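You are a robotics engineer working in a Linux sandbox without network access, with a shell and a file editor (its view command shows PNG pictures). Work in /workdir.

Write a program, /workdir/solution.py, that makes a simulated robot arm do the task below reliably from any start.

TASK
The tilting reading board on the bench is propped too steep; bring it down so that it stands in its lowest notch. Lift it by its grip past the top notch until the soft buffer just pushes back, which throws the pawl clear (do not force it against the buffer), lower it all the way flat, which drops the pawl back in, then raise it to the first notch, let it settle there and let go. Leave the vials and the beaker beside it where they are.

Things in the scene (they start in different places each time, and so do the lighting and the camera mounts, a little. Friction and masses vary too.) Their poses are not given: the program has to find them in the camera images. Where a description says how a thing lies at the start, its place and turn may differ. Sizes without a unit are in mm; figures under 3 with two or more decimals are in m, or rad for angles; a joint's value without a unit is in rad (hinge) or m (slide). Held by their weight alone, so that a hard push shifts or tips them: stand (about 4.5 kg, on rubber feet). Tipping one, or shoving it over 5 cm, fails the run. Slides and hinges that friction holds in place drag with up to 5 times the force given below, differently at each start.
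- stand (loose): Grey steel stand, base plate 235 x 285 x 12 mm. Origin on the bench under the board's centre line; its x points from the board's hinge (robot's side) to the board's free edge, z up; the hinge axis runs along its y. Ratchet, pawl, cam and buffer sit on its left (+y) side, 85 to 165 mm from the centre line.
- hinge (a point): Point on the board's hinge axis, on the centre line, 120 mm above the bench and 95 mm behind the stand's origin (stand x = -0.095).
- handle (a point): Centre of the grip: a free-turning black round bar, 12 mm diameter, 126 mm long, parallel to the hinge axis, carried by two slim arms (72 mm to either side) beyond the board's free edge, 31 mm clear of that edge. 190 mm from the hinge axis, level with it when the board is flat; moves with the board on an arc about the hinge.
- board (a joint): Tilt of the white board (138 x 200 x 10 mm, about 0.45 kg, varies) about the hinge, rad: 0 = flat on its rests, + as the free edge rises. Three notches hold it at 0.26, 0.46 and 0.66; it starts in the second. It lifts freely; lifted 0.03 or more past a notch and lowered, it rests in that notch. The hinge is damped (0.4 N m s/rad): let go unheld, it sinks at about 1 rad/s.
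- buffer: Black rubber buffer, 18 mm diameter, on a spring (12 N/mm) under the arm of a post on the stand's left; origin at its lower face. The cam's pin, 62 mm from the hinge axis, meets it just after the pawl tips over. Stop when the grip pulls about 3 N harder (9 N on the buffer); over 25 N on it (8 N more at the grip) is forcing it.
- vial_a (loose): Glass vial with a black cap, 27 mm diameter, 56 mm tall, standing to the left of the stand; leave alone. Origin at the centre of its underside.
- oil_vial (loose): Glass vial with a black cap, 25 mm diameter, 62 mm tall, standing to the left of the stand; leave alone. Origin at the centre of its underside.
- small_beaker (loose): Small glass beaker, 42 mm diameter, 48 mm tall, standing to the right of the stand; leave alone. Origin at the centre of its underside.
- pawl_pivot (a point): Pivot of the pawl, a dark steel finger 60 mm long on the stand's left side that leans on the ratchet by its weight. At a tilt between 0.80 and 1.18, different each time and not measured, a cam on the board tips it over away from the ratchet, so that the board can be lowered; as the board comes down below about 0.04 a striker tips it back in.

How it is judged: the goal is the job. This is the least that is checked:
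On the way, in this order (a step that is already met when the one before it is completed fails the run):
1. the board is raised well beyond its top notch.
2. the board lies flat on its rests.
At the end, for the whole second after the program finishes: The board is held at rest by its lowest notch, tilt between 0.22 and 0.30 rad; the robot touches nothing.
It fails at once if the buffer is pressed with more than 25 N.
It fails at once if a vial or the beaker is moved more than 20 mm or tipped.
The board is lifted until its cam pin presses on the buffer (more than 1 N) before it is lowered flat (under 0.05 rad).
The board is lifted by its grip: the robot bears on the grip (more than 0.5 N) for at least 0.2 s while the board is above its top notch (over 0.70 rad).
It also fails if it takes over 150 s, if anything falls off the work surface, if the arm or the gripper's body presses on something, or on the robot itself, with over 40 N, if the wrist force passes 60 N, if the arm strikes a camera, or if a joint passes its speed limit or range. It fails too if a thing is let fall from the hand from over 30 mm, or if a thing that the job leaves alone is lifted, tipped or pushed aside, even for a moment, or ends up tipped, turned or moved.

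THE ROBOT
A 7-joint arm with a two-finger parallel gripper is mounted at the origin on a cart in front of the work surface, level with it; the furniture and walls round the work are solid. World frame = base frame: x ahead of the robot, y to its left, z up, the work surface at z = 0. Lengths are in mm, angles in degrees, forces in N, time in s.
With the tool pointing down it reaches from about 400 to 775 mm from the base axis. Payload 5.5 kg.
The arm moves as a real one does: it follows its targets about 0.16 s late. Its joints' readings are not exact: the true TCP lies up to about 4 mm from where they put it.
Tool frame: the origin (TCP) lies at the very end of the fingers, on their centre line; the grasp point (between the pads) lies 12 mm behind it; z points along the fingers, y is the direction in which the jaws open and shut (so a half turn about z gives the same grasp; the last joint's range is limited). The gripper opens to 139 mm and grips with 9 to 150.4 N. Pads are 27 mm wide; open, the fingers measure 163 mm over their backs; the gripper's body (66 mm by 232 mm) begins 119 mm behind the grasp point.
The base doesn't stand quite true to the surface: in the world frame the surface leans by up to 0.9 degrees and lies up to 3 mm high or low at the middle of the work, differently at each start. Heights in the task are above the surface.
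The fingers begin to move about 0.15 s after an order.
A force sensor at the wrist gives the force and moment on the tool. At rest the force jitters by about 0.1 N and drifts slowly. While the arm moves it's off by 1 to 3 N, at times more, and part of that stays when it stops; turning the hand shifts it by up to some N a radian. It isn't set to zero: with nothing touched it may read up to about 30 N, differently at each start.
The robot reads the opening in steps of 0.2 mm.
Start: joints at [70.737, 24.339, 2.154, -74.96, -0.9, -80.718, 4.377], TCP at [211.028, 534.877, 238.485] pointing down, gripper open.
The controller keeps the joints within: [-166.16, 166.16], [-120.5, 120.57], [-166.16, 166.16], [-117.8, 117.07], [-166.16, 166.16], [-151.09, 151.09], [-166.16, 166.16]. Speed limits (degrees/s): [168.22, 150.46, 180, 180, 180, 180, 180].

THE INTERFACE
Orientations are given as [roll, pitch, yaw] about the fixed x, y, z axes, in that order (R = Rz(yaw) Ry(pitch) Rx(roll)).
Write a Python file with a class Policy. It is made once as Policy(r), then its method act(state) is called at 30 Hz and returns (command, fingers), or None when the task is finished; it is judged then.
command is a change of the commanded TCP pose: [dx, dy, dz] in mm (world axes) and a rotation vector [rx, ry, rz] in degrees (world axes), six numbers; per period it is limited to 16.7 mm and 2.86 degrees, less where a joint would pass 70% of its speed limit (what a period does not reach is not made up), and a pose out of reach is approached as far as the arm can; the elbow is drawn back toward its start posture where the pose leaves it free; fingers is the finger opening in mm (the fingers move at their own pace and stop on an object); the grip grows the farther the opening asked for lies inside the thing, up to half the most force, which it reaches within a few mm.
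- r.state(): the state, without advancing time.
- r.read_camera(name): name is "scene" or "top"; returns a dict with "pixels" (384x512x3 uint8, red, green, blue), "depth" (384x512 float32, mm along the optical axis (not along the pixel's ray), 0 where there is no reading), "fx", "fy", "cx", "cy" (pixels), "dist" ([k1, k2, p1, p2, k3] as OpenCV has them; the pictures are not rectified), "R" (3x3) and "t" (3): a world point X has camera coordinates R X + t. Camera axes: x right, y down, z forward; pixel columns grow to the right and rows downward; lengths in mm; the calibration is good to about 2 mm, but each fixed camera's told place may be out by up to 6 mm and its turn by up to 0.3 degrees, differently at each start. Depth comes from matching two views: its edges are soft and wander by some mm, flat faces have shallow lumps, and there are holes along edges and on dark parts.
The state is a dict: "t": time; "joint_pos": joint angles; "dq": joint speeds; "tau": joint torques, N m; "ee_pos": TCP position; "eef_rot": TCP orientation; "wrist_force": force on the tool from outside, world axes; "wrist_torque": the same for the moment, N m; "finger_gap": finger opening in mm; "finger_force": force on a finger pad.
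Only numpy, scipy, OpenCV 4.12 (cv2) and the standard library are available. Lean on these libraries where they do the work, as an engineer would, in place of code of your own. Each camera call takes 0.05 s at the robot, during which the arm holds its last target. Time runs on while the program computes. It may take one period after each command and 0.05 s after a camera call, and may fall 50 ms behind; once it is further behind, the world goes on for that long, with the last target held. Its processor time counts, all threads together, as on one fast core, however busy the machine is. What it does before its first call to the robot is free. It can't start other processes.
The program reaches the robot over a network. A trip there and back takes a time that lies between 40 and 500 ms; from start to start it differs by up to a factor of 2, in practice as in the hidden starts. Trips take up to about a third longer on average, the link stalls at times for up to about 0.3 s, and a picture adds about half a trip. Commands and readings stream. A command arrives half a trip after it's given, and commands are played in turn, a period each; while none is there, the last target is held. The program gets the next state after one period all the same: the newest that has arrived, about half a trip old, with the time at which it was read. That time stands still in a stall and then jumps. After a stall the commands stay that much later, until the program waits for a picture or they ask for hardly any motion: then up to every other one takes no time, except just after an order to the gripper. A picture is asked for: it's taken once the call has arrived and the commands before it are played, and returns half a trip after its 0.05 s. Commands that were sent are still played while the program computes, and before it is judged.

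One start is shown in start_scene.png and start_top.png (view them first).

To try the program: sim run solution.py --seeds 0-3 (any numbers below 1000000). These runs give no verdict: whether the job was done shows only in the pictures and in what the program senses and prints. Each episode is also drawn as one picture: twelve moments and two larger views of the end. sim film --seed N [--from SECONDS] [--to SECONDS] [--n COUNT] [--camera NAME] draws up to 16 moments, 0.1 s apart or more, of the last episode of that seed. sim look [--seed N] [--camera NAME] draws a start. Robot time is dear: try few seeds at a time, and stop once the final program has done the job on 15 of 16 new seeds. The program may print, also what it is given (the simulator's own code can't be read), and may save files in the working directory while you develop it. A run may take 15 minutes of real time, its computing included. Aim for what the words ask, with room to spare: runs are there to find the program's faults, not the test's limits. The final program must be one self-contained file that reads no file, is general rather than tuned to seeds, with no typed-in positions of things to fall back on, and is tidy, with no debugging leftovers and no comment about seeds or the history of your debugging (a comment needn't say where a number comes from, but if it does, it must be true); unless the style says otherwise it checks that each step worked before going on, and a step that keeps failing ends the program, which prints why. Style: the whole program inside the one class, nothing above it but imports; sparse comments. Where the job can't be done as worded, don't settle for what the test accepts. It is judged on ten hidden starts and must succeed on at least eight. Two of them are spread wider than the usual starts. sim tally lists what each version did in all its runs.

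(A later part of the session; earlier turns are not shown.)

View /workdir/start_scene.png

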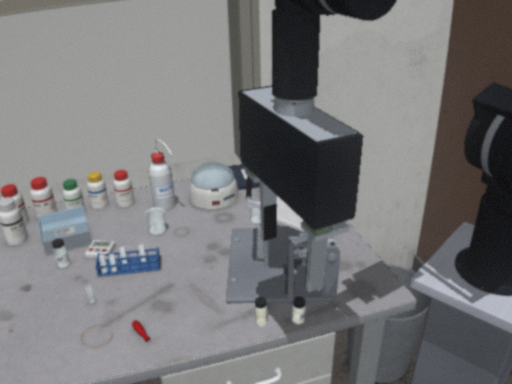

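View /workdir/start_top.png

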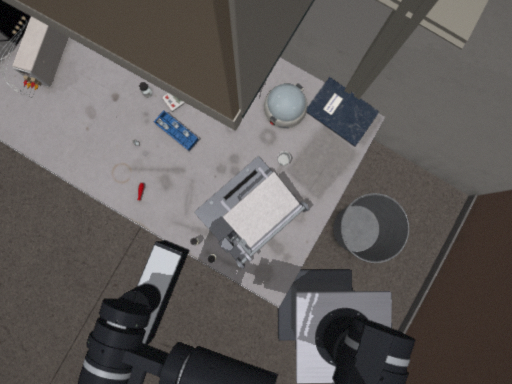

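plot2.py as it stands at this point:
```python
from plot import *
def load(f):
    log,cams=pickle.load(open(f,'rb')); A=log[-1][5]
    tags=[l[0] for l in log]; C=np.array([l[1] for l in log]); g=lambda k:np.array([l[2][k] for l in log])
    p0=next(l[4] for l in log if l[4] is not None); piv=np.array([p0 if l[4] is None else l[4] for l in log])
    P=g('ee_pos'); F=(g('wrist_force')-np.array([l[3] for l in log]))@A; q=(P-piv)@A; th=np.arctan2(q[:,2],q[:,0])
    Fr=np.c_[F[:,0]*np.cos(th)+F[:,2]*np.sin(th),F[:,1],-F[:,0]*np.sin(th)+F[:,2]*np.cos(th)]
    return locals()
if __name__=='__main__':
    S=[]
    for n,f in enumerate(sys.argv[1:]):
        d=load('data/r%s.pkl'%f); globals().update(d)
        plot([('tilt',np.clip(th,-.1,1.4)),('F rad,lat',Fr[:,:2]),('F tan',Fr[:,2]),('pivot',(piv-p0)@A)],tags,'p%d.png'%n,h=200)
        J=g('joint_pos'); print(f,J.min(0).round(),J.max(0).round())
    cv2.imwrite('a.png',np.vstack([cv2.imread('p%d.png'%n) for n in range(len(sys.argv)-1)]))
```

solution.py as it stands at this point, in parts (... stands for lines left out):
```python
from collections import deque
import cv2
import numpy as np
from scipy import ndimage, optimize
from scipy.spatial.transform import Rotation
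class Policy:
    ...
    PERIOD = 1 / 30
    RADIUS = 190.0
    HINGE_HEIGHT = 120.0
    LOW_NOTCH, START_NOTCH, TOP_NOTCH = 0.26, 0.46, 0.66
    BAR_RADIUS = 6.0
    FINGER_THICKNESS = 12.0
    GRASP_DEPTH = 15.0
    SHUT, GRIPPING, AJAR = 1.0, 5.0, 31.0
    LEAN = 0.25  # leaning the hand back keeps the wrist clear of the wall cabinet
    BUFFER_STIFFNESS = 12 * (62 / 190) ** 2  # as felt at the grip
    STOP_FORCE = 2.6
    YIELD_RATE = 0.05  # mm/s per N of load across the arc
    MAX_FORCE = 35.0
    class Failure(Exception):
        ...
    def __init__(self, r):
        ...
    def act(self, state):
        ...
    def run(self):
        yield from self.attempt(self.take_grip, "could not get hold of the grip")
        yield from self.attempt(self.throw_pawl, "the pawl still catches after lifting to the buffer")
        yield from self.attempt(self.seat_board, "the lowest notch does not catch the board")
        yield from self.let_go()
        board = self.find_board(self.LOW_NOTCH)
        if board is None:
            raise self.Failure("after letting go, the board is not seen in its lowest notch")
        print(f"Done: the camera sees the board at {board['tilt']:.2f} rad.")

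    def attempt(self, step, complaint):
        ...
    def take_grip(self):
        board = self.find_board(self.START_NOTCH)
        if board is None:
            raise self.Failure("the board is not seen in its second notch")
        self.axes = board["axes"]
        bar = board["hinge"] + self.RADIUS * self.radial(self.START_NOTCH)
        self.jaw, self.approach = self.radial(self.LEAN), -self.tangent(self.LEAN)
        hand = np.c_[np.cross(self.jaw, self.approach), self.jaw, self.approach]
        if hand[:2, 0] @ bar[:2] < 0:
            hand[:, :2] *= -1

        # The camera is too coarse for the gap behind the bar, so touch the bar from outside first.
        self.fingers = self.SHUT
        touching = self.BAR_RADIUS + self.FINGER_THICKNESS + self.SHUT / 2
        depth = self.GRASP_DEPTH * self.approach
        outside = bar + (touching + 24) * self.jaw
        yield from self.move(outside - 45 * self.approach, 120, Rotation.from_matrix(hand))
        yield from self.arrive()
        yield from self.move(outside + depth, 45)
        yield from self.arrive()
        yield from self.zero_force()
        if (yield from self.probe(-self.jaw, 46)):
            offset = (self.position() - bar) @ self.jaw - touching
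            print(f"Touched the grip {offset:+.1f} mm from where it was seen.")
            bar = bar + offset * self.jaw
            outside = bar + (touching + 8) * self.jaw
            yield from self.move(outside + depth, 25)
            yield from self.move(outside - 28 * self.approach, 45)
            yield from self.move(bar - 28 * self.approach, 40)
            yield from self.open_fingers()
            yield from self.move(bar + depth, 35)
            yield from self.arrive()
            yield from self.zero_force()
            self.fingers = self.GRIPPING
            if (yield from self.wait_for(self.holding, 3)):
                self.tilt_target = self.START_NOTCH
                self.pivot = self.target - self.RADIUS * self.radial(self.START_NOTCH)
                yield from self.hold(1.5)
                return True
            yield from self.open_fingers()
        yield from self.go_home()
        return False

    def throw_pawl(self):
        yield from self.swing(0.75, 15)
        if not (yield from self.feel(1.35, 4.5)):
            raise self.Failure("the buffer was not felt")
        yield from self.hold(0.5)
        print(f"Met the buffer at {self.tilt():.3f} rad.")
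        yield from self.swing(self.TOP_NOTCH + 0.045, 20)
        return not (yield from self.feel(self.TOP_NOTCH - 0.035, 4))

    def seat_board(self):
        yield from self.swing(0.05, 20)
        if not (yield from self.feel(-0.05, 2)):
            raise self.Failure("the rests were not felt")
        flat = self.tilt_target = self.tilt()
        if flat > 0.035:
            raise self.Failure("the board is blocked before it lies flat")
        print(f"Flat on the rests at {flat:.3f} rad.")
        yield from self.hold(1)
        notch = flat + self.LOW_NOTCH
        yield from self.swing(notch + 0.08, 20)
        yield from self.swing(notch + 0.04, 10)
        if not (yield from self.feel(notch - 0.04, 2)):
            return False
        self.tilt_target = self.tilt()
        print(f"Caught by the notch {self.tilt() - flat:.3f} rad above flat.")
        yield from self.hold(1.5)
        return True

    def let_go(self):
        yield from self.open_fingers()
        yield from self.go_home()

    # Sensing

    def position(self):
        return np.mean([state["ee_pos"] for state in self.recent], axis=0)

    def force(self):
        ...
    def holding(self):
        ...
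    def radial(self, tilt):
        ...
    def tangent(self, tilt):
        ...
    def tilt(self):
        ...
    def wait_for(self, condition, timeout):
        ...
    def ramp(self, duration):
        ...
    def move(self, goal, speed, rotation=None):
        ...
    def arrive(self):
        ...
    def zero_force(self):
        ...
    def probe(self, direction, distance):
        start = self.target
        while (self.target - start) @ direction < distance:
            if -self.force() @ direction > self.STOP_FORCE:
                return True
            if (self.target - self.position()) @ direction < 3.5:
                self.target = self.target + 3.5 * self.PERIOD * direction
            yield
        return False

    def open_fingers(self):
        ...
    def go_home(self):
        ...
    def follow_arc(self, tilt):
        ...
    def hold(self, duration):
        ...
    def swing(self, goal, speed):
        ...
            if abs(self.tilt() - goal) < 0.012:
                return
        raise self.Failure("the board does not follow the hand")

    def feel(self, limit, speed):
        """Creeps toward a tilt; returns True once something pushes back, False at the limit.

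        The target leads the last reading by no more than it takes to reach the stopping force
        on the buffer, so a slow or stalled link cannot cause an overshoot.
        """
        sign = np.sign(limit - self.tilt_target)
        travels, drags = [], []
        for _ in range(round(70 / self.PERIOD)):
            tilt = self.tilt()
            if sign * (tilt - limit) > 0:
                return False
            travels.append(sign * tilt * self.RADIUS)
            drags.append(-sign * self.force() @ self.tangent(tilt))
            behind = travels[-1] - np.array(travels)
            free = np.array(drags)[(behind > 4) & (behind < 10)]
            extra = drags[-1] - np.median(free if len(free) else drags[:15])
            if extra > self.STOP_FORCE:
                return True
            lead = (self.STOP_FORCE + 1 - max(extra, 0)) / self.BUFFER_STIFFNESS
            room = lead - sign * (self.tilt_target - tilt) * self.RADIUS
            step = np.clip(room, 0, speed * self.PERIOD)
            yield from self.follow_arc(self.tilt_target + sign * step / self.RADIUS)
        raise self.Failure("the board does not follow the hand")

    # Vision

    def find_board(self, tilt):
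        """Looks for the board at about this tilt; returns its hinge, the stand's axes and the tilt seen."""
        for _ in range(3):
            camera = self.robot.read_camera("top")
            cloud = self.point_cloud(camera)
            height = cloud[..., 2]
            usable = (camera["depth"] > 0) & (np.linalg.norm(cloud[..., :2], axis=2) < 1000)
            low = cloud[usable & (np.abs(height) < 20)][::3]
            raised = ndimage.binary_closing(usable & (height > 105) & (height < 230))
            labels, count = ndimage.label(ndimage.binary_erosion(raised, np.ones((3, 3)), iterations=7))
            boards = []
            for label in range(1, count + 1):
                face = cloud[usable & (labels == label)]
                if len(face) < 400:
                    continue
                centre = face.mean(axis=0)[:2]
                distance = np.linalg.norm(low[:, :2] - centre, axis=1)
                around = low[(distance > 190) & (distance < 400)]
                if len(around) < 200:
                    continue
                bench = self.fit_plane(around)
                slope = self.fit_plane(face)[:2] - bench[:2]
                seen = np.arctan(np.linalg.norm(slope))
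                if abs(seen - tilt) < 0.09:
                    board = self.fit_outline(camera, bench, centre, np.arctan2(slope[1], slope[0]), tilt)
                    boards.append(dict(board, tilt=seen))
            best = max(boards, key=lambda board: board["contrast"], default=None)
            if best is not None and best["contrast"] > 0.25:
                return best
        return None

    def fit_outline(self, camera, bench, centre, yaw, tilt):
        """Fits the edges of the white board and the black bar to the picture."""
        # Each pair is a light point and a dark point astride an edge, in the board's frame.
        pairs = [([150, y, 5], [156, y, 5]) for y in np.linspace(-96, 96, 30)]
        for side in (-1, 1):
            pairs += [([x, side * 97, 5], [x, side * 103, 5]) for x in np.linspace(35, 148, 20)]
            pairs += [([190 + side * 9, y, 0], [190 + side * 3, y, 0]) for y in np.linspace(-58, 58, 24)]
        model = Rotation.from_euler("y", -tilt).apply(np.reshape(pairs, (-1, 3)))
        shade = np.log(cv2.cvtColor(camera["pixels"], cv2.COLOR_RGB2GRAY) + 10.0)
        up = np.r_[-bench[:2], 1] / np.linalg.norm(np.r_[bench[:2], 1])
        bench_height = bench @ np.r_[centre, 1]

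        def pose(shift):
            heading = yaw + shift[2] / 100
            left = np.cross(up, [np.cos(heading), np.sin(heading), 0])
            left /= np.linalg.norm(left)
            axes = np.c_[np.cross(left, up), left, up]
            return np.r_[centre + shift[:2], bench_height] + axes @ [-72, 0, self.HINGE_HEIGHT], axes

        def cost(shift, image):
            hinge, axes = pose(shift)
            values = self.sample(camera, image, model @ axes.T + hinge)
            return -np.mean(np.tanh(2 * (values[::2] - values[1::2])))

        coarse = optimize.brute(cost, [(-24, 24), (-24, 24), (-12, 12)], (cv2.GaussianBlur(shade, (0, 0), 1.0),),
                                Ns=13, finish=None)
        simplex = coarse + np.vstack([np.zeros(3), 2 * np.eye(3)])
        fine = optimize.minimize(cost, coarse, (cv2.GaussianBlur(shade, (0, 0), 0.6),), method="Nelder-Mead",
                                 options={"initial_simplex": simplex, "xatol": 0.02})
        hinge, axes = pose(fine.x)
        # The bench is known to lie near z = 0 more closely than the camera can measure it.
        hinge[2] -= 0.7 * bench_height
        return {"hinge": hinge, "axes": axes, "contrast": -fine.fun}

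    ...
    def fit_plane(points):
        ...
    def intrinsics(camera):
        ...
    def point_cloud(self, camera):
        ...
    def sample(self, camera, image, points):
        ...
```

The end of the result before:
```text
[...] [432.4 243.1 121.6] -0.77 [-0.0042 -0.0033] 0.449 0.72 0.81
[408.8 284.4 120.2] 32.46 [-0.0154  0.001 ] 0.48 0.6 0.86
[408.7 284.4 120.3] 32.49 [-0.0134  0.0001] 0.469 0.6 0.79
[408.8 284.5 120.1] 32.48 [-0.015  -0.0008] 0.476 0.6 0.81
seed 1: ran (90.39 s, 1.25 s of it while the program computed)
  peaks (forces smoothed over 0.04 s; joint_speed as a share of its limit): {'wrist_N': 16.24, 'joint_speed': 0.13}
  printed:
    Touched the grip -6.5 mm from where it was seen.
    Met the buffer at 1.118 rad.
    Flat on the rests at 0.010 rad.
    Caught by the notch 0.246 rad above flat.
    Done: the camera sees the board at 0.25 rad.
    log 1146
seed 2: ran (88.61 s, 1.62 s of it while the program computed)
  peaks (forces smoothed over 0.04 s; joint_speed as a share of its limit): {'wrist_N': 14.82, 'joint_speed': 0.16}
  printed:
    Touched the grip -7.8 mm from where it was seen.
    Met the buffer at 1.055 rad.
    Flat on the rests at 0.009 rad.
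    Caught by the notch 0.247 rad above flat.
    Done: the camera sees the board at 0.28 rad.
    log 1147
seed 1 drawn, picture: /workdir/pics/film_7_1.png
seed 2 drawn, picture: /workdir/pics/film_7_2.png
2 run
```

```bash
cd /workdir; python3 plot2.py 1146 1147
```

View /workdir/a.png

View /workdir/pics/film_7_2.png

```text
data/r1146.pkl [  34.    5.  -14. -100.   -5.  -81.    4.] [ 71.  24.  15. -75.  12. -45.  65.]
data/r1147.pkl [ 40.  14. -12. -87.  -6. -81.   4.] [ 71.  31.  16. -67.   9. -46.  89.]
```

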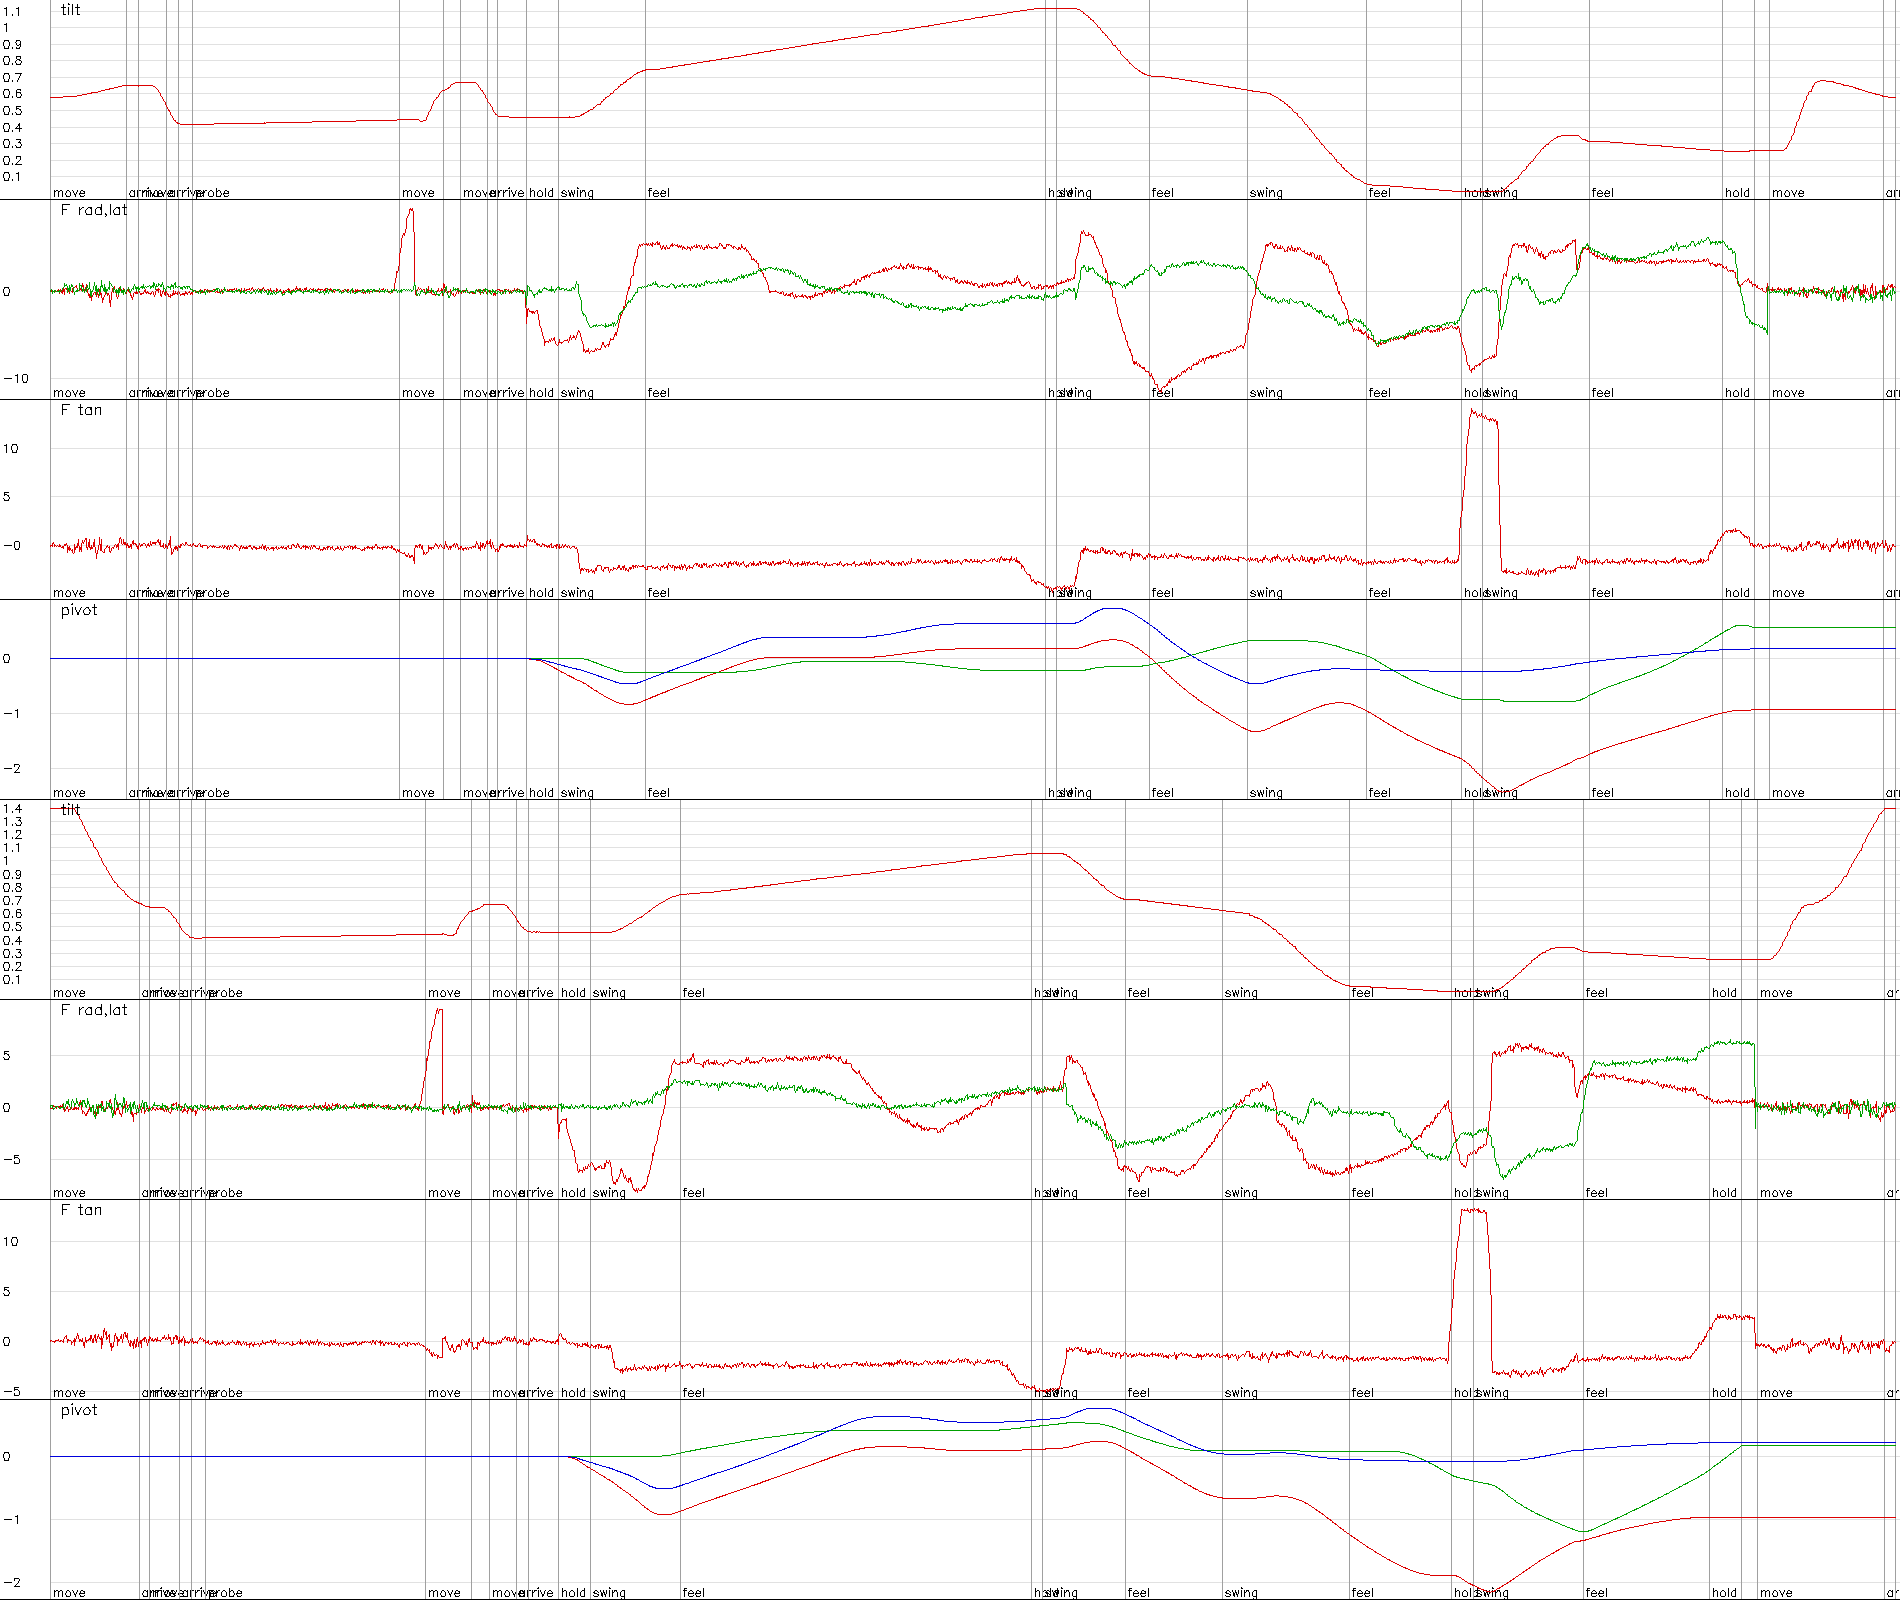

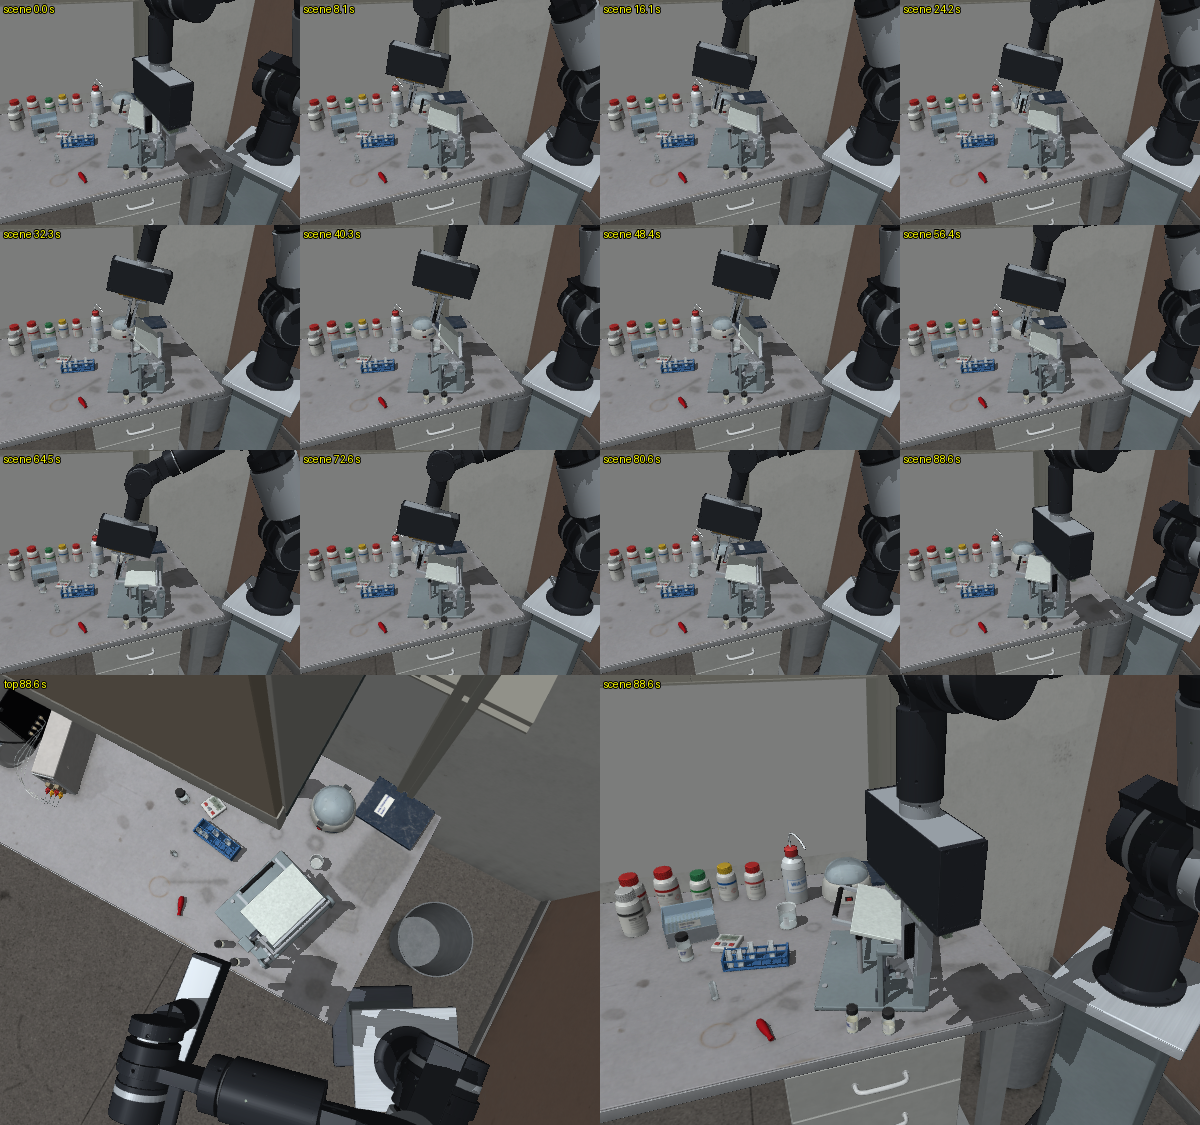

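```bash
cd /workdir; cat > chk.py <<'E'
import solution,sys
from plot2 import *
ims=[]
for n in sys.argv[1:]:
    f='data/r%s.pkl'%n; log,cams=pickle.load(open(f,'rb')); out=[]
    for c,t in((cams[0],.46),(cams[-1],.26)):
        class R:
            def state(s): return log[0][2]
            def read_camera(s,n): return c
        b=solution.Policy(R()).find_board(t); A=b['axes']; out.append(np.r_[b['hinge'][:2],np.degrees(np.arctan2(A[1,0],A[0,0])),b['contrast']])
    d=load(f); i=np.argmax(d['th']*(d['g']('finger_force')>50)); Ft=-d['Fr'][:,2]; k=np.where((d['th'][:i]<d['th'][i]-.025))[0][-20:]
    pk=np.convolve(Ft[i-40:i+40],np.ones(4)/4,'valid').max()-np.median(Ft[k])
    print(n,out[0].round(2),'moved',(out[1]-out[0]).round(2),'buffer extra %.1f'%pk)
    a,b=[c['pixels'][120:300,170:350,::-1] for c in(cams[0],cams[-1])]
    ims.append(cv2.resize(np.vstack([b,np.clip(cv2.absdiff(a,b).astype(int)*3,0,255).astype(np.uint8)]),None,fx=2,fy=2))
cv2.imwrite('b.png',np.hstack(ims))
E
python3 chk.py 1146 1147; sim film --seed 1 --from 22 --to 66 --n 4 --camera scene
```

View /workdir/b.png

```text
1146 [381.   185.73  56.62   0.76] moved [-0.09 -1.05  0.46  0.01] buffer extra 3.1
1147 [407.82 303.28  41.99   0.65] moved [-0.67 -1.09  0.    0.05] buffer extra 3.0
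picture: /workdir/pics/part_0_1.png
```

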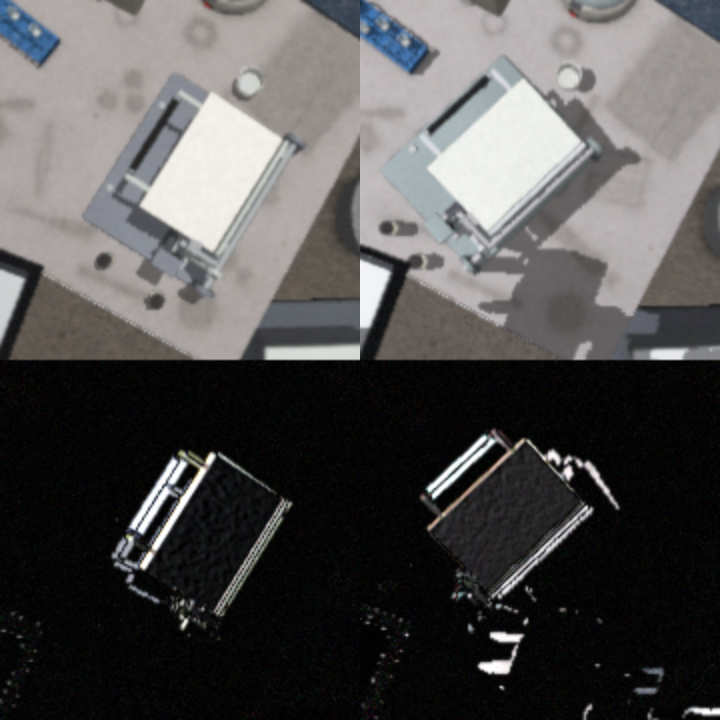

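View /workdir/pics/part_0_1.png

```bash
cd /workdir; python3 - <<'E'
s=open('solution.py').read()
s=s.replace("self.probe(-self.jaw, 46)","self.probe(-self.jaw, 52)")
s=s.replace("self.feel(-0.05, 2)","self.feel(-0.05, 1.5)")
s=s.replace('''        The target leads the last reading by no more than it takes to reach the stopping force
        on the buffer, so a slow or stalled link cannot cause an overshoot.
''','''        The target leads the last reading by little more than it takes to reach the stopping force
        on the buffer, which limits the overshoot when the link is slow or stalls.
''')
s=s.replace('''        for _ in range(round(70 / self.PERIOD)):
            tilt = self.tilt()
            if sign * (tilt - limit) > 0:
                return False
''','''        while True:
            tilt = self.tilt()
            lead = sign * (self.tilt_target - tilt) * self.RADIUS
            if lead > 8:
                raise self.Failure("the board does not follow the hand")
            if sign * (tilt - limit) > 0:
                return False
''')
s=s.replace('''            lead = (self.STOP_FORCE + 1 - max(extra, 0)) / self.BUFFER_STIFFNESS
            room = lead - sign * (self.tilt_target - tilt) * self.RADIUS
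            step = np.clip(room, 0, speed * self.PERIOD)
            yield from self.follow_arc(self.tilt_target + sign * step / self.RADIUS)
        raise self.Failure("the board does not follow the hand")
''','''            room = (self.STOP_FORCE + 1 - max(extra, 0)) / self.BUFFER_STIFFNESS - lead
            step = np.clip(room, 0.3 * self.PERIOD, speed * self.PERIOD)
            yield from self.follow_arc(self.tilt_target + sign * step / self.RADIUS)
''')
s=s.replace('''        while (self.target - start) @ direction < distance:
            if -self.force() @ direction > self.STOP_FORCE:
                return True
            if (self.target - self.position()) @ direction < 3.5:
                self.target = self.target + 3.5 * self.PERIOD * direction
            yield
''','''        while (self.target - start) @ direction < distance:
            if -self.force() @ direction > self.STOP_FORCE:
                return True
            speed = 3.5 if (self.target - self.position()) @ direction < 3.5 else 0.5
            self.target = self.target + speed * self.PERIOD * direction
            yield
''')
s=s.replace('''        yield from self.let_go()
''','''        yield from self.open_fingers()
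        yield from self.go_home()
''').replace('''    def let_go(self):
        yield from self.open_fingers()
        yield from self.go_home()

''','')
open('solution.py','w').write(s)
E
cat solution.py tail.py > dev.py && sim run dev.py --seeds 3-6 | tee out.txt; python3 chk.py $(awk '/ log /{print $2}' out.txt)
```

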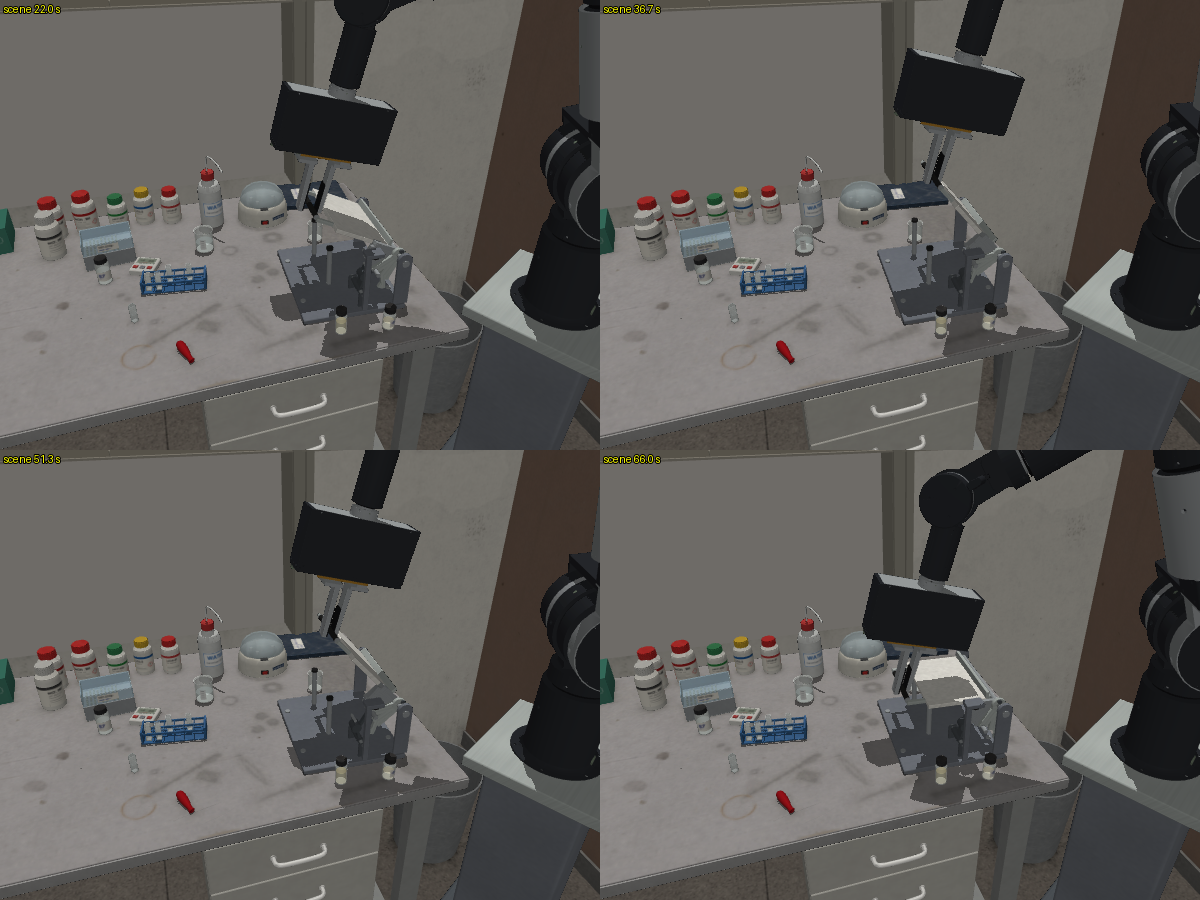

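```text
seed 3: ran (84.66 s, 1.43 s of it while the program computed)
  peaks (forces smoothed over 0.04 s; joint_speed as a share of its limit): {'wrist_N': 14.49, 'joint_speed': 0.23}
  printed:
    Touched the grip -0.7 mm from where it was seen.
    Met the buffer at 0.952 rad.
    Flat on the rests at 0.007 rad.
    Caught by the notch 0.248 rad above flat.
    Done: the camera sees the board at 0.24 rad.
    log 1268
seed 4: ran (96.33 s, 1.42 s of it while the program computed)
  peaks (forces smoothed over 0.04 s; joint_speed as a share of its limit): {'wrist_N': 13.96, 'joint_speed': 0.19}
  printed:
    Touched the grip +1.8 mm from where it was seen.
    Met the buffer at 1.128 rad.
    Flat on the rests at 0.008 rad.
    Caught by the notch 0.248 rad above flat.
    Done: the camera sees the board at 0.26 rad.
    log 1269
seed 5: ran (86.1 s, 1.3 s of it while the program computed)
  peaks (forces smoothed over 0.04 s; joint_speed as a share of its limit): {'wrist_N': 15.7, 'joint_speed': 0.17}
  printed:
    Touched the grip -2.3 mm from where it was seen.
    Met the buffer at 0.957 rad.
    Flat on the rests at 0.013 rad.
    Caught by the notch 0.247 rad above flat.
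    Done: the camera sees the board at 0.21 rad.
    log 1270
seed 6: ran (81.76 s, 1.37 s of it while the program computed)
  peaks (forces smoothed over 0.04 s; joint_speed as a share of its limit): {'wrist_N': 13.95, 'joint_speed': 0.19}
  printed:
    Touched the grip -2.7 mm from where it was seen.
    Met the buffer at 0.899 rad.
    Flat on the rests at 0.009 rad.
    Caught by the notch 0.248 rad above flat.
    Done: the camera sees the board at 0.24 rad.
    log 1271
seed 3 drawn, picture: /workdir/pics/film_11_3.png
seed 4 drawn, picture: /workdir/pics/film_11_4.png
seed 5 drawn, picture: /workdir/pics/film_11_5.png
seed 6 drawn, picture: /workdir/pics/film_11_6.png
4 run
1268 [408.88 284.47  32.46   0.6 ] moved [-0.46 -0.49  0.01  0.04] buffer extra 3.2
1269 [423.8  257.14  21.47   0.62] moved [-0.86 -0.02 -0.2   0.03] buffer extra 3.0
1270 [388.32 228.76  12.49   0.68] moved [-0.96  0.16 -0.06 -0.  ] buffer extra 2.9
1271 [414.   197.49  19.14   0.57] moved [-0.94 -0.07 -0.02 -0.  ] buffer extra 2.9
```

```bash
cd /workdir; python3 - <<'E'
s=open('solution.py').read()
def rep(a,b):
    global s
    assert a in s,a
    s=s.replace(a,b)
rep('''        if not (yield from self.feel(1.35, 4.5)):
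            raise self.Failure("the buffer was not felt")
        yield from self.hold(0.5)
        print(f"Met the buffer at {self.tilt():.3f} rad.")
''','''        pull = yield from self.feel(1.35, 4.5)
        if not pull:
            raise self.Failure("the buffer was not felt")
        print(f"Met the buffer at {self.tilt():.3f} rad, pulling {pull:.1f} N harder.")
''')
rep("returns True once something pushes back, False at the limit.","returns the extra force once something pushes back, None at the limit.")
rep('''        travels, drags = [], []
''','''        travels, drags = [], []
        pressed = 0
''')
rep('''            if sign * (tilt - limit) > 0:
                return False
''','''            if sign * (tilt - limit) > 0 and not pressed:
                return None
''')
rep('''            if extra > self.STOP_FORCE:
                return True
''','''            pressed = pressed + 1 if extra > self.STOP_FORCE else 0
            if pressed * self.PERIOD > 0.35:
                return extra
''')
rep("step = np.clip(room,","step = 0 if pressed else np.clip(room,")
rep("drags[:15]","drags[:10]")
rep('''        yield from self.hold(1)
''','''        yield from self.hold(0.5)
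''')
rep("def find_board(self, tilt):","def find_board(self, tilt, tolerance):")
rep("abs(seen - tilt) < 0.09","abs(seen - tilt) < tolerance")
rep("self.find_board(self.LOW_NOTCH)","self.find_board(self.LOW_NOTCH, 0.1)")
rep("self.find_board(self.START_NOTCH)","self.find_board(self.START_NOTCH, 0.15)")
rep("(-12, 12)]","(-16, 16)]")
rep("sees the board at {board","sees the board at about {board")
rep('''        coarse = optimize.brute(cost, [(-24, 24), (-24, 24), (-16, 16)], (cv2.GaussianBlur(shade, (0, 0), 1.0),),
                                Ns=13, finish=None)
''','''        ranges = [(-24, 24), (-24, 24), (-16, 16)]  # x and y in mm, heading in hundredths of a rad
        coarse = optimize.brute(cost, ranges, (cv2.GaussianBlur(shade, (0, 0), 1.0),), Ns=13, finish=None)
''')
open('solution.py','w').write(s)
E
sed -i 's/find_board(t)/find_board(t,.15)/' chk.py; python3 chk.py 1146 1147 1268 1269 1270 1271; sim run solution.py --seeds 100-103
```

```text
1146 [380.99 185.73  56.62   0.76] moved [-0.09 -1.04  0.45  0.01] buffer extra 3.1
1147 [407.82 303.28  41.99   0.65] moved [-0.67 -1.1   0.    0.05] buffer extra 3.0
1268 [408.88 284.46  32.47   0.6 ] moved [-0.44 -0.48  0.    0.04] buffer extra 3.2
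1269 [423.8  257.14  21.47   0.62] moved [-0.87 -0.01 -0.21  0.03] buffer extra 3.0
1270 [388.34 228.75  12.5    0.68] moved [-0.98  0.17 -0.06 -0.  ] buffer extra 2.9
1271 [414.   197.49  19.14   0.57] moved [-0.94 -0.08 -0.02 -0.  ] buffer extra 2.9
seed 100: ran (83.74 s, 1.23 s of it while the program computed)
  peaks (forces smoothed over 0.04 s; joint_speed as a share of its limit): {'wrist_N': 15.34, 'joint_speed': 0.14}
  printed:
    Touched the grip +0.2 mm from where it was seen.
    Met the buffer at 0.927 rad, pulling 3.0 N harder.
    Flat on the rests at 0.008 rad.
    Caught by the notch 0.245 rad above flat.
    Done: the camera sees the board at about 0.22 rad.
seed 101: ran (80.53 s, 1.3 s of it while the program computed)
  peaks (forces smoothed over 0.04 s; joint_speed as a share of its limit): {'wrist_N': 12.78, 'joint_speed': 0.14}
  printed:
    Touched the grip -3.1 mm from where it was seen.
    Met the buffer at 0.968 rad, pulling 3.0 N harder.
    Flat on the rests at 0.016 rad.
    Caught by the notch 0.244 rad above flat.
    Done: the camera sees the board at about 0.27 rad.
seed 102: ran (92.19 s, 1.34 s of it while the program computed)
  peaks (forces smoothed over 0.04 s; joint_speed as a share of its limit): {'wrist_N': 15.72, 'joint_speed': 0.13}
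  printed:
    Touched the grip -10.6 mm from where it was seen.
    Met the buffer at 0.988 rad, pulling 2.8 N harder.
    Flat on the rests at 0.009 rad.
    Caught by the notch 0.244 rad above flat.
    Done: the camera sees the board at about 0.24 rad.
seed 103: ran (83.56 s, 1.27 s of it while the program computed)
  peaks (forces smoothed over 0.04 s; joint_speed as a share of its limit): {'wrist_N': 16.94, 'joint_speed': 0.2}
  printed:
    Touched the grip -8.6 mm from where it was seen.
    Met the buffer at 0.873 rad, pulling 2.9 N harder.
    Flat on the rests at 0.012 rad.
    Caught by the notch 0.244 rad above flat.
    Done: the camera sees the board at about 0.25 rad.
seed 100 drawn, picture: /workdir/pics/film_15_100.png
seed 101 drawn, picture: /workdir/pics/film_15_101.png
seed 102 drawn, picture: /workdir/pics/film_15_102.png
seed 103 drawn, picture: /workdir/pics/film_15_103.png
4 run
```

```bash
cd /workdir; sim run solution.py --seeds 104-109; sim run solution.py --seeds 110-115; sim tally
```

```text
seed 104: ran (77.18 s, 1.31 s of it while the program computed)
  peaks (forces smoothed over 0.04 s; joint_speed as a share of its limit): {'wrist_N': 14.65, 'joint_speed': 0.16}
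  printed:
    Touched the grip +0.9 mm from where it was seen.
    Met the buffer at 0.919 rad, pulling 3.1 N harder.
    Flat on the rests at 0.013 rad.
    Caught by the notch 0.246 rad above flat.
    Done: the camera sees the board at about 0.23 rad.
seed 105: ran (86.34 s, 1.28 s of it while the program computed)
  peaks (forces smoothed over 0.04 s; joint_speed as a share of its limit): {'wrist_N': 13.98, 'joint_speed': 0.15}
  printed:
    Touched the grip -11.0 mm from where it was seen.
    Met the buffer at 0.986 rad, pulling 3.0 N harder.
    Flat on the rests at 0.013 rad.
    Caught by the notch 0.244 rad above flat.
    Done: the camera sees the board at about 0.27 rad.
seed 106: ran (83.63 s, 1.7 s of it while the program computed)
  peaks (forces smoothed over 0.04 s; joint_speed as a share of its limit): {'wrist_N': 12.09, 'joint_speed': 0.19}
  printed:
    Touched the grip +0.5 mm from where it was seen.
    Met the buffer at 1.014 rad, pulling 3.2 N harder.
    Flat on the rests at 0.011 rad.
    Caught by the notch 0.245 rad above flat.
    Done: the camera sees the board at about 0.24 rad.
seed 107: ran (97.55 s, 1.23 s of it while the program computed)
  peaks (forces smoothed over 0.04 s; joint_speed as a share of its limit): {'wrist_N': 15.53, 'joint_speed': 0.16}
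  printed:
    Touched the grip -1.1 mm from where it was seen.
    Met the buffer at 1.156 rad, pulling 3.0 N harder.
    Flat on the rests at 0.012 rad.
    Caught by the notch 0.244 rad above flat.
    Done: the camera sees the board at about 0.22 rad.
seed 108: ran (86.78 s, 1.51 s of it while the program computed)
  peaks (forces smoothed over 0.04 s; joint_speed as a share of its limit): {'wrist_N': 14.53, 'joint_speed': 0.17}
  printed:
    Touched the grip +0.2 mm from where it was seen.
    Met the buffer at 0.947 rad, pulling 2.9 N harder.
    Flat on the rests at 0.009 rad.
    Caught by the notch 0.246 rad above flat.
    Done: the camera sees the board at about 0.27 rad.
seed 109: ran (86.45 s, 1.33 s of it while the program computed)
  peaks (forces smoothed over 0.04 s; joint_speed as a share of its limit): {'wrist_N': 15.02, 'joint_speed': 0.21}
  printed:
    Touched the grip +3.5 mm from where it was seen.
    Met the buffer at 1.038 rad, pulling 3.0 N harder.
    Flat on the rests at 0.010 rad.
    Caught by the notch 0.244 rad above flat.
    Done: the camera sees the board at about 0.26 rad.
seed 104 drawn, picture: /workdir/pics/film_21_104.png
seed 105 drawn, picture: /workdir/pics/film_21_105.png
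seed 106 drawn, picture: /workdir/pics/film_21_106.png
seed 107 drawn, picture: /workdir/pics/film_21_107.png
seed 108 drawn, picture: /workdir/pics/film_21_108.png
seed 109 drawn, picture: /workdir/pics/film_21_109.png
6 run
seed 110: ran (85.18 s, 1.43 s of it while the program computed)
  peaks (forces smoothed over 0.04 s; joint_speed as a share of its limit): {'wrist_N': 15.58, 'joint_speed': 0.16}
  printed:
    Touched the grip +4.3 mm from where it was seen.
    Met the buffer at 0.951 rad, pulling 2.9 N harder.
    Flat on the rests at 0.007 rad.
    Caught by the notch 0.245 rad above flat.
    Done: the camera sees the board at about 0.23 rad.
seed 111: ran (82.18 s, 1.43 s of it while the program computed)
  peaks (forces smoothed over 0.04 s; joint_speed as a share of its limit): {'wrist_N': 13.77, 'joint_speed': 0.16}
  printed:
    Touched the grip +0.6 mm from where it was seen.
    Met the buffer at 0.937 rad, pulling 2.9 N harder.
    Flat on the rests at 0.007 rad.
    Caught by the notch 0.245 rad above flat.
    Done: the camera sees the board at about 0.24 rad.
seed 112: ran (81.83 s, 1.43 s of it while the program computed)
  peaks (forces smoothed over 0.04 s; joint_speed as a share of its limit): {'wrist_N': 17.1, 'joint_speed': 0.21}
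  printed:
    Touched the grip -7.2 mm from where it was seen.
    Met the buffer at 0.855 rad, pulling 2.8 N harder.
    Flat on the rests at 0.011 rad.
    Caught by the notch 0.245 rad above flat.
    Done: the camera sees the board at about 0.20 rad.
seed 113: ran (91.22 s, 1.43 s of it while the program computed)
  peaks (forces smoothed over 0.04 s; joint_speed as a share of its limit): {'wrist_N': 14.67, 'joint_speed': 0.13}
  printed:
    Touched the grip -7.4 mm from where it was seen.
    Met the buffer at 1.121 rad, pulling 3.0 N harder.
    Flat on the rests at 0.011 rad.
    Caught by the notch 0.245 rad above flat.
    Done: the camera sees the board at about 0.24 rad.
seed 114: ran (75.9 s, 1.16 s of it while the program computed)
  peaks (forces smoothed over 0.04 s; joint_speed as a share of its limit): {'wrist_N': 14.52, 'joint_speed': 0.16}
  printed:
    Touched the grip +5.6 mm from where it was seen.
    Met the buffer at 0.867 rad, pulling 2.9 N harder.
    Flat on the rests at 0.008 rad.
    Caught by the notch 0.245 rad above flat.
    Done: the camera sees the board at about 0.28 rad.
seed 115: ran (76.77 s, 1.29 s of it while the program computed)
  peaks (forces smoothed over 0.04 s; joint_speed as a share of its limit): {'wrist_N': 14.79, 'joint_speed': 0.22}
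  printed:
    Touched the grip -0.5 mm from where it was seen.
    Met the buffer at 0.889 rad, pulling 3.0 N harder.
    Flat on the rests at 0.011 rad.
    Caught by the notch 0.246 rad above flat.
    Done: the camera sees the board at about 0.24 rad.
seed 110 drawn, picture: /workdir/pics/film_27_110.png
seed 111 drawn, picture: /workdir/pics/film_27_111.png
seed 112 drawn, picture: /workdir/pics/film_27_112.png
seed 113 drawn, picture: /workdir/pics/film_27_113.png
seed 114 drawn, picture: /workdir/pics/film_27_114.png
seed 115 drawn, picture: /workdir/pics/film_27_115.png
6 run
version 1, cap.py: 4 runs, on seeds 0-3; peak wrist force 0 N, highest fall 0 mm, largest shift of a thing to be left alone 0 mm
version 2, exp.py: 1 runs, on seeds 0; peak wrist force 11 N, highest fall 0 mm, largest shift of a thing to be left alone 0 mm
version 3, dev.py: 2 runs, on seeds 1-2; peak wrist force 16 N, highest fall 0 mm, largest shift of a thing to be left alone 0 mm
version 4, dev.py: 4 runs, on seeds 3-6; peak wrist force 16 N, highest fall 0 mm, largest shift of a thing to be left alone 0 mm
version 5, solution.py as it stands: 16 runs, on seeds 100-115; peak wrist force 17 N, highest fall 0 mm, largest shift of a thing to be left alone 0 mm
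```

View /workdir/pics/film_27_112.png

```bash
cd /workdir; cat > t5.py <<'E'
import solution,pickle,glob
for f in sorted(glob.glob('data/r*.pkl')):
    log,cams=pickle.load(open(f,'rb')); o=[]
    for c,t in((cams[0],.46),(cams[-1],.26)):
        class R:
            def state(s): return log[0][2]
            def read_camera(s,n): return c
        o.append(solution.Policy(R()).find_board(t,.15)['tilt'])
    print(f,'start %.3f end %.3f drop %.3f'%(o[0],o[1],o[0]-o[1]))
E
python3 t5.py; sed -n 1,135p solution.py
```

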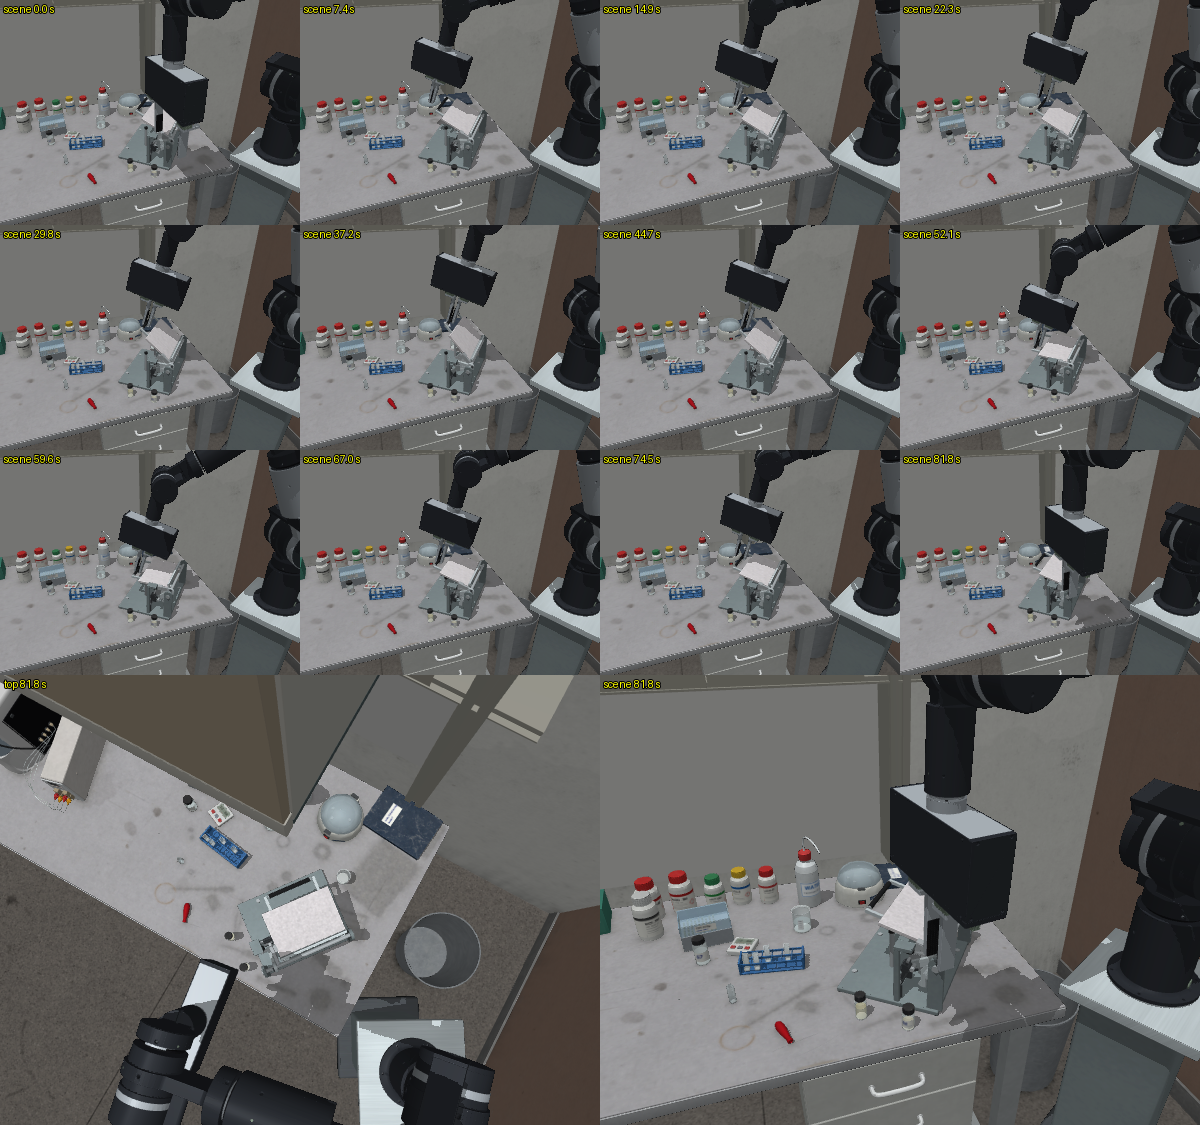

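```text
data/r1146.pkl start 0.478 end 0.255 drop 0.223
data/r1147.pkl start 0.449 end 0.279 drop 0.170
data/r1268.pkl start 0.454 end 0.235 drop 0.218
data/r1269.pkl start 0.439 end 0.255 drop 0.184
data/r1270.pkl start 0.395 end 0.215 drop 0.181
data/r1271.pkl start 0.441 end 0.242 drop 0.200
from collections import deque

import cv2
import numpy as np
from scipy import ndimage, optimize
from scipy.spatial.transform import Rotation


class Policy:
    """Brings the reading board down to its lowest notch. Units: mm, rad, N, s."""

    PERIOD = 1 / 30
    RADIUS = 190.0
    HINGE_HEIGHT = 120.0
    LOW_NOTCH, START_NOTCH, TOP_NOTCH = 0.26, 0.46, 0.66
    BAR_RADIUS = 6.0
    FINGER_THICKNESS = 12.0
    GRASP_DEPTH = 15.0
    SHUT, GRIPPING, AJAR = 1.0, 5.0, 31.0
    LEAN = 0.25  # leaning the hand back keeps the wrist clear of the wall cabinet
    BUFFER_STIFFNESS = 12 * (62 / 190) ** 2  # as felt at the grip
    STOP_FORCE = 2.6
    YIELD_RATE = 0.05  # mm/s per N of load across the arc
    MAX_FORCE = 35.0

    class Failure(Exception):
        pass

    def __init__(self, r):
        self.robot = r
        self.state = r.state()
        self.recent = deque([self.state], maxlen=4)
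        self.target = np.array(self.state["ee_pos"], float)
        self.rotation = Rotation.from_euler("xyz", self.state["eef_rot"], degrees=True)
        self.home = (self.target, self.rotation)
        self.force_zero = np.array(self.state["wrist_force"], float)
        self.fingers = self.SHUT
        self.axes = self.jaw = self.approach = self.pivot = self.tilt_target = None
        self.job = self.run()

    def act(self, state):
        if state["t"] > self.state["t"]:
            self.recent.append(state)
        self.state = state
        target, rotation = self.target, self.rotation
        try:
            if np.linalg.norm(self.force()) > self.MAX_FORCE:
                raise self.Failure("the force on the hand is too high")
            next(self.job)
        except StopIteration:
            return None
        except self.Failure as failure:
            print(f"Stopped at {state['t']:.0f} s: {failure}.")
            return None
        turn = (self.rotation * rotation.inv()).as_rotvec(degrees=True)
        return np.r_[self.target - target, turn], self.fingers

    # The job

    def run(self):
        yield from self.attempt(self.take_grip, "could not get hold of the grip")
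        yield from self.attempt(self.throw_pawl, "the pawl still catches after lifting to the buffer")
        yield from self.attempt(self.seat_board, "the lowest notch does not catch the board")
        yield from self.open_fingers()
        yield from self.go_home()
        board = self.find_board(self.LOW_NOTCH, 0.1)
        if board is None:
            raise self.Failure("after letting go, the board is not seen in its lowest notch")
        print(f"Done: the camera sees the board at about {board['tilt']:.2f} rad.")

    def attempt(self, step, complaint):
        for _ in range(2):
            if (yield from step()):
                return
            print(f"Attempt failed: {complaint}.")
        raise self.Failure(complaint)

    def take_grip(self):
        board = self.find_board(self.START_NOTCH, 0.15)
        if board is None:
            raise self.Failure("the board is not seen in its second notch")
        self.axes = board["axes"]
        bar = board["hinge"] + self.RADIUS * self.radial(self.START_NOTCH)
        self.jaw, self.approach = self.radial(self.LEAN), -self.tangent(self.LEAN)
        hand = np.c_[np.cross(self.jaw, self.approach), self.jaw, self.approach]
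        if hand[:2, 0] @ bar[:2] < 0:
            hand[:, :2] *= -1

        # The camera is too coarse for the gap behind the bar, so touch the bar from outside first.
        self.fingers = self.SHUT
        touching = self.BAR_RADIUS + self.FINGER_THICKNESS + self.SHUT / 2
        depth = self.GRASP_DEPTH * self.approach
        outside = bar + (touching + 24) * self.jaw
        yield from self.move(outside - 45 * self.approach, 120, Rotation.from_matrix(hand))
        yield from self.arrive()
        yield from self.move(outside + depth, 45)
        yield from self.arrive()
        yield from self.zero_force()
        if (yield from self.probe(-self.jaw, 52)):
            offset = (self.position() - bar) @ self.jaw - touching
            print(f"Touched the grip {offset:+.1f} mm from where it was seen.")
            bar = bar + offset * self.jaw
            outside = bar + (touching + 8) * self.jaw
            yield from self.move(outside + depth, 25)
            yield from self.move(outside - 28 * self.approach, 45)
            yield from self.move(bar - 28 * self.approach, 40)
            yield from self.open_fingers()
            yield from self.move(bar + depth, 35)
            yield from self.arrive()
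            yield from self.zero_force()
            self.fingers = self.GRIPPING
            if (yield from self.wait_for(self.holding, 3)):
                self.tilt_target = self.START_NOTCH
                self.pivot = self.target - self.RADIUS * self.radial(self.START_NOTCH)
                yield from self.hold(1.5)
                return True
            yield from self.open_fingers()
        yield from self.go_home()
        return False

    def throw_pawl(self):
        yield from self.swing(0.75, 15)
        pull = yield from self.feel(1.35, 4.5)
        if not pull:
            raise self.Failure("the buffer was not felt")
        print(f"Met the buffer at {self.tilt():.3f} rad, pulling {pull:.1f} N harder.")
        yield from self.swing(self.TOP_NOTCH + 0.045, 20)
        return not (yield from self.feel(self.TOP_NOTCH - 0.035, 4))

    def seat_board(self):
        yield from self.swing(0.05, 20)
        if not (yield from self.feel(-0.05, 1.5)):
            raise self.Failure("the rests were not felt")
        flat = self.tilt_target = self.tilt()
        if flat > 0.035:
```

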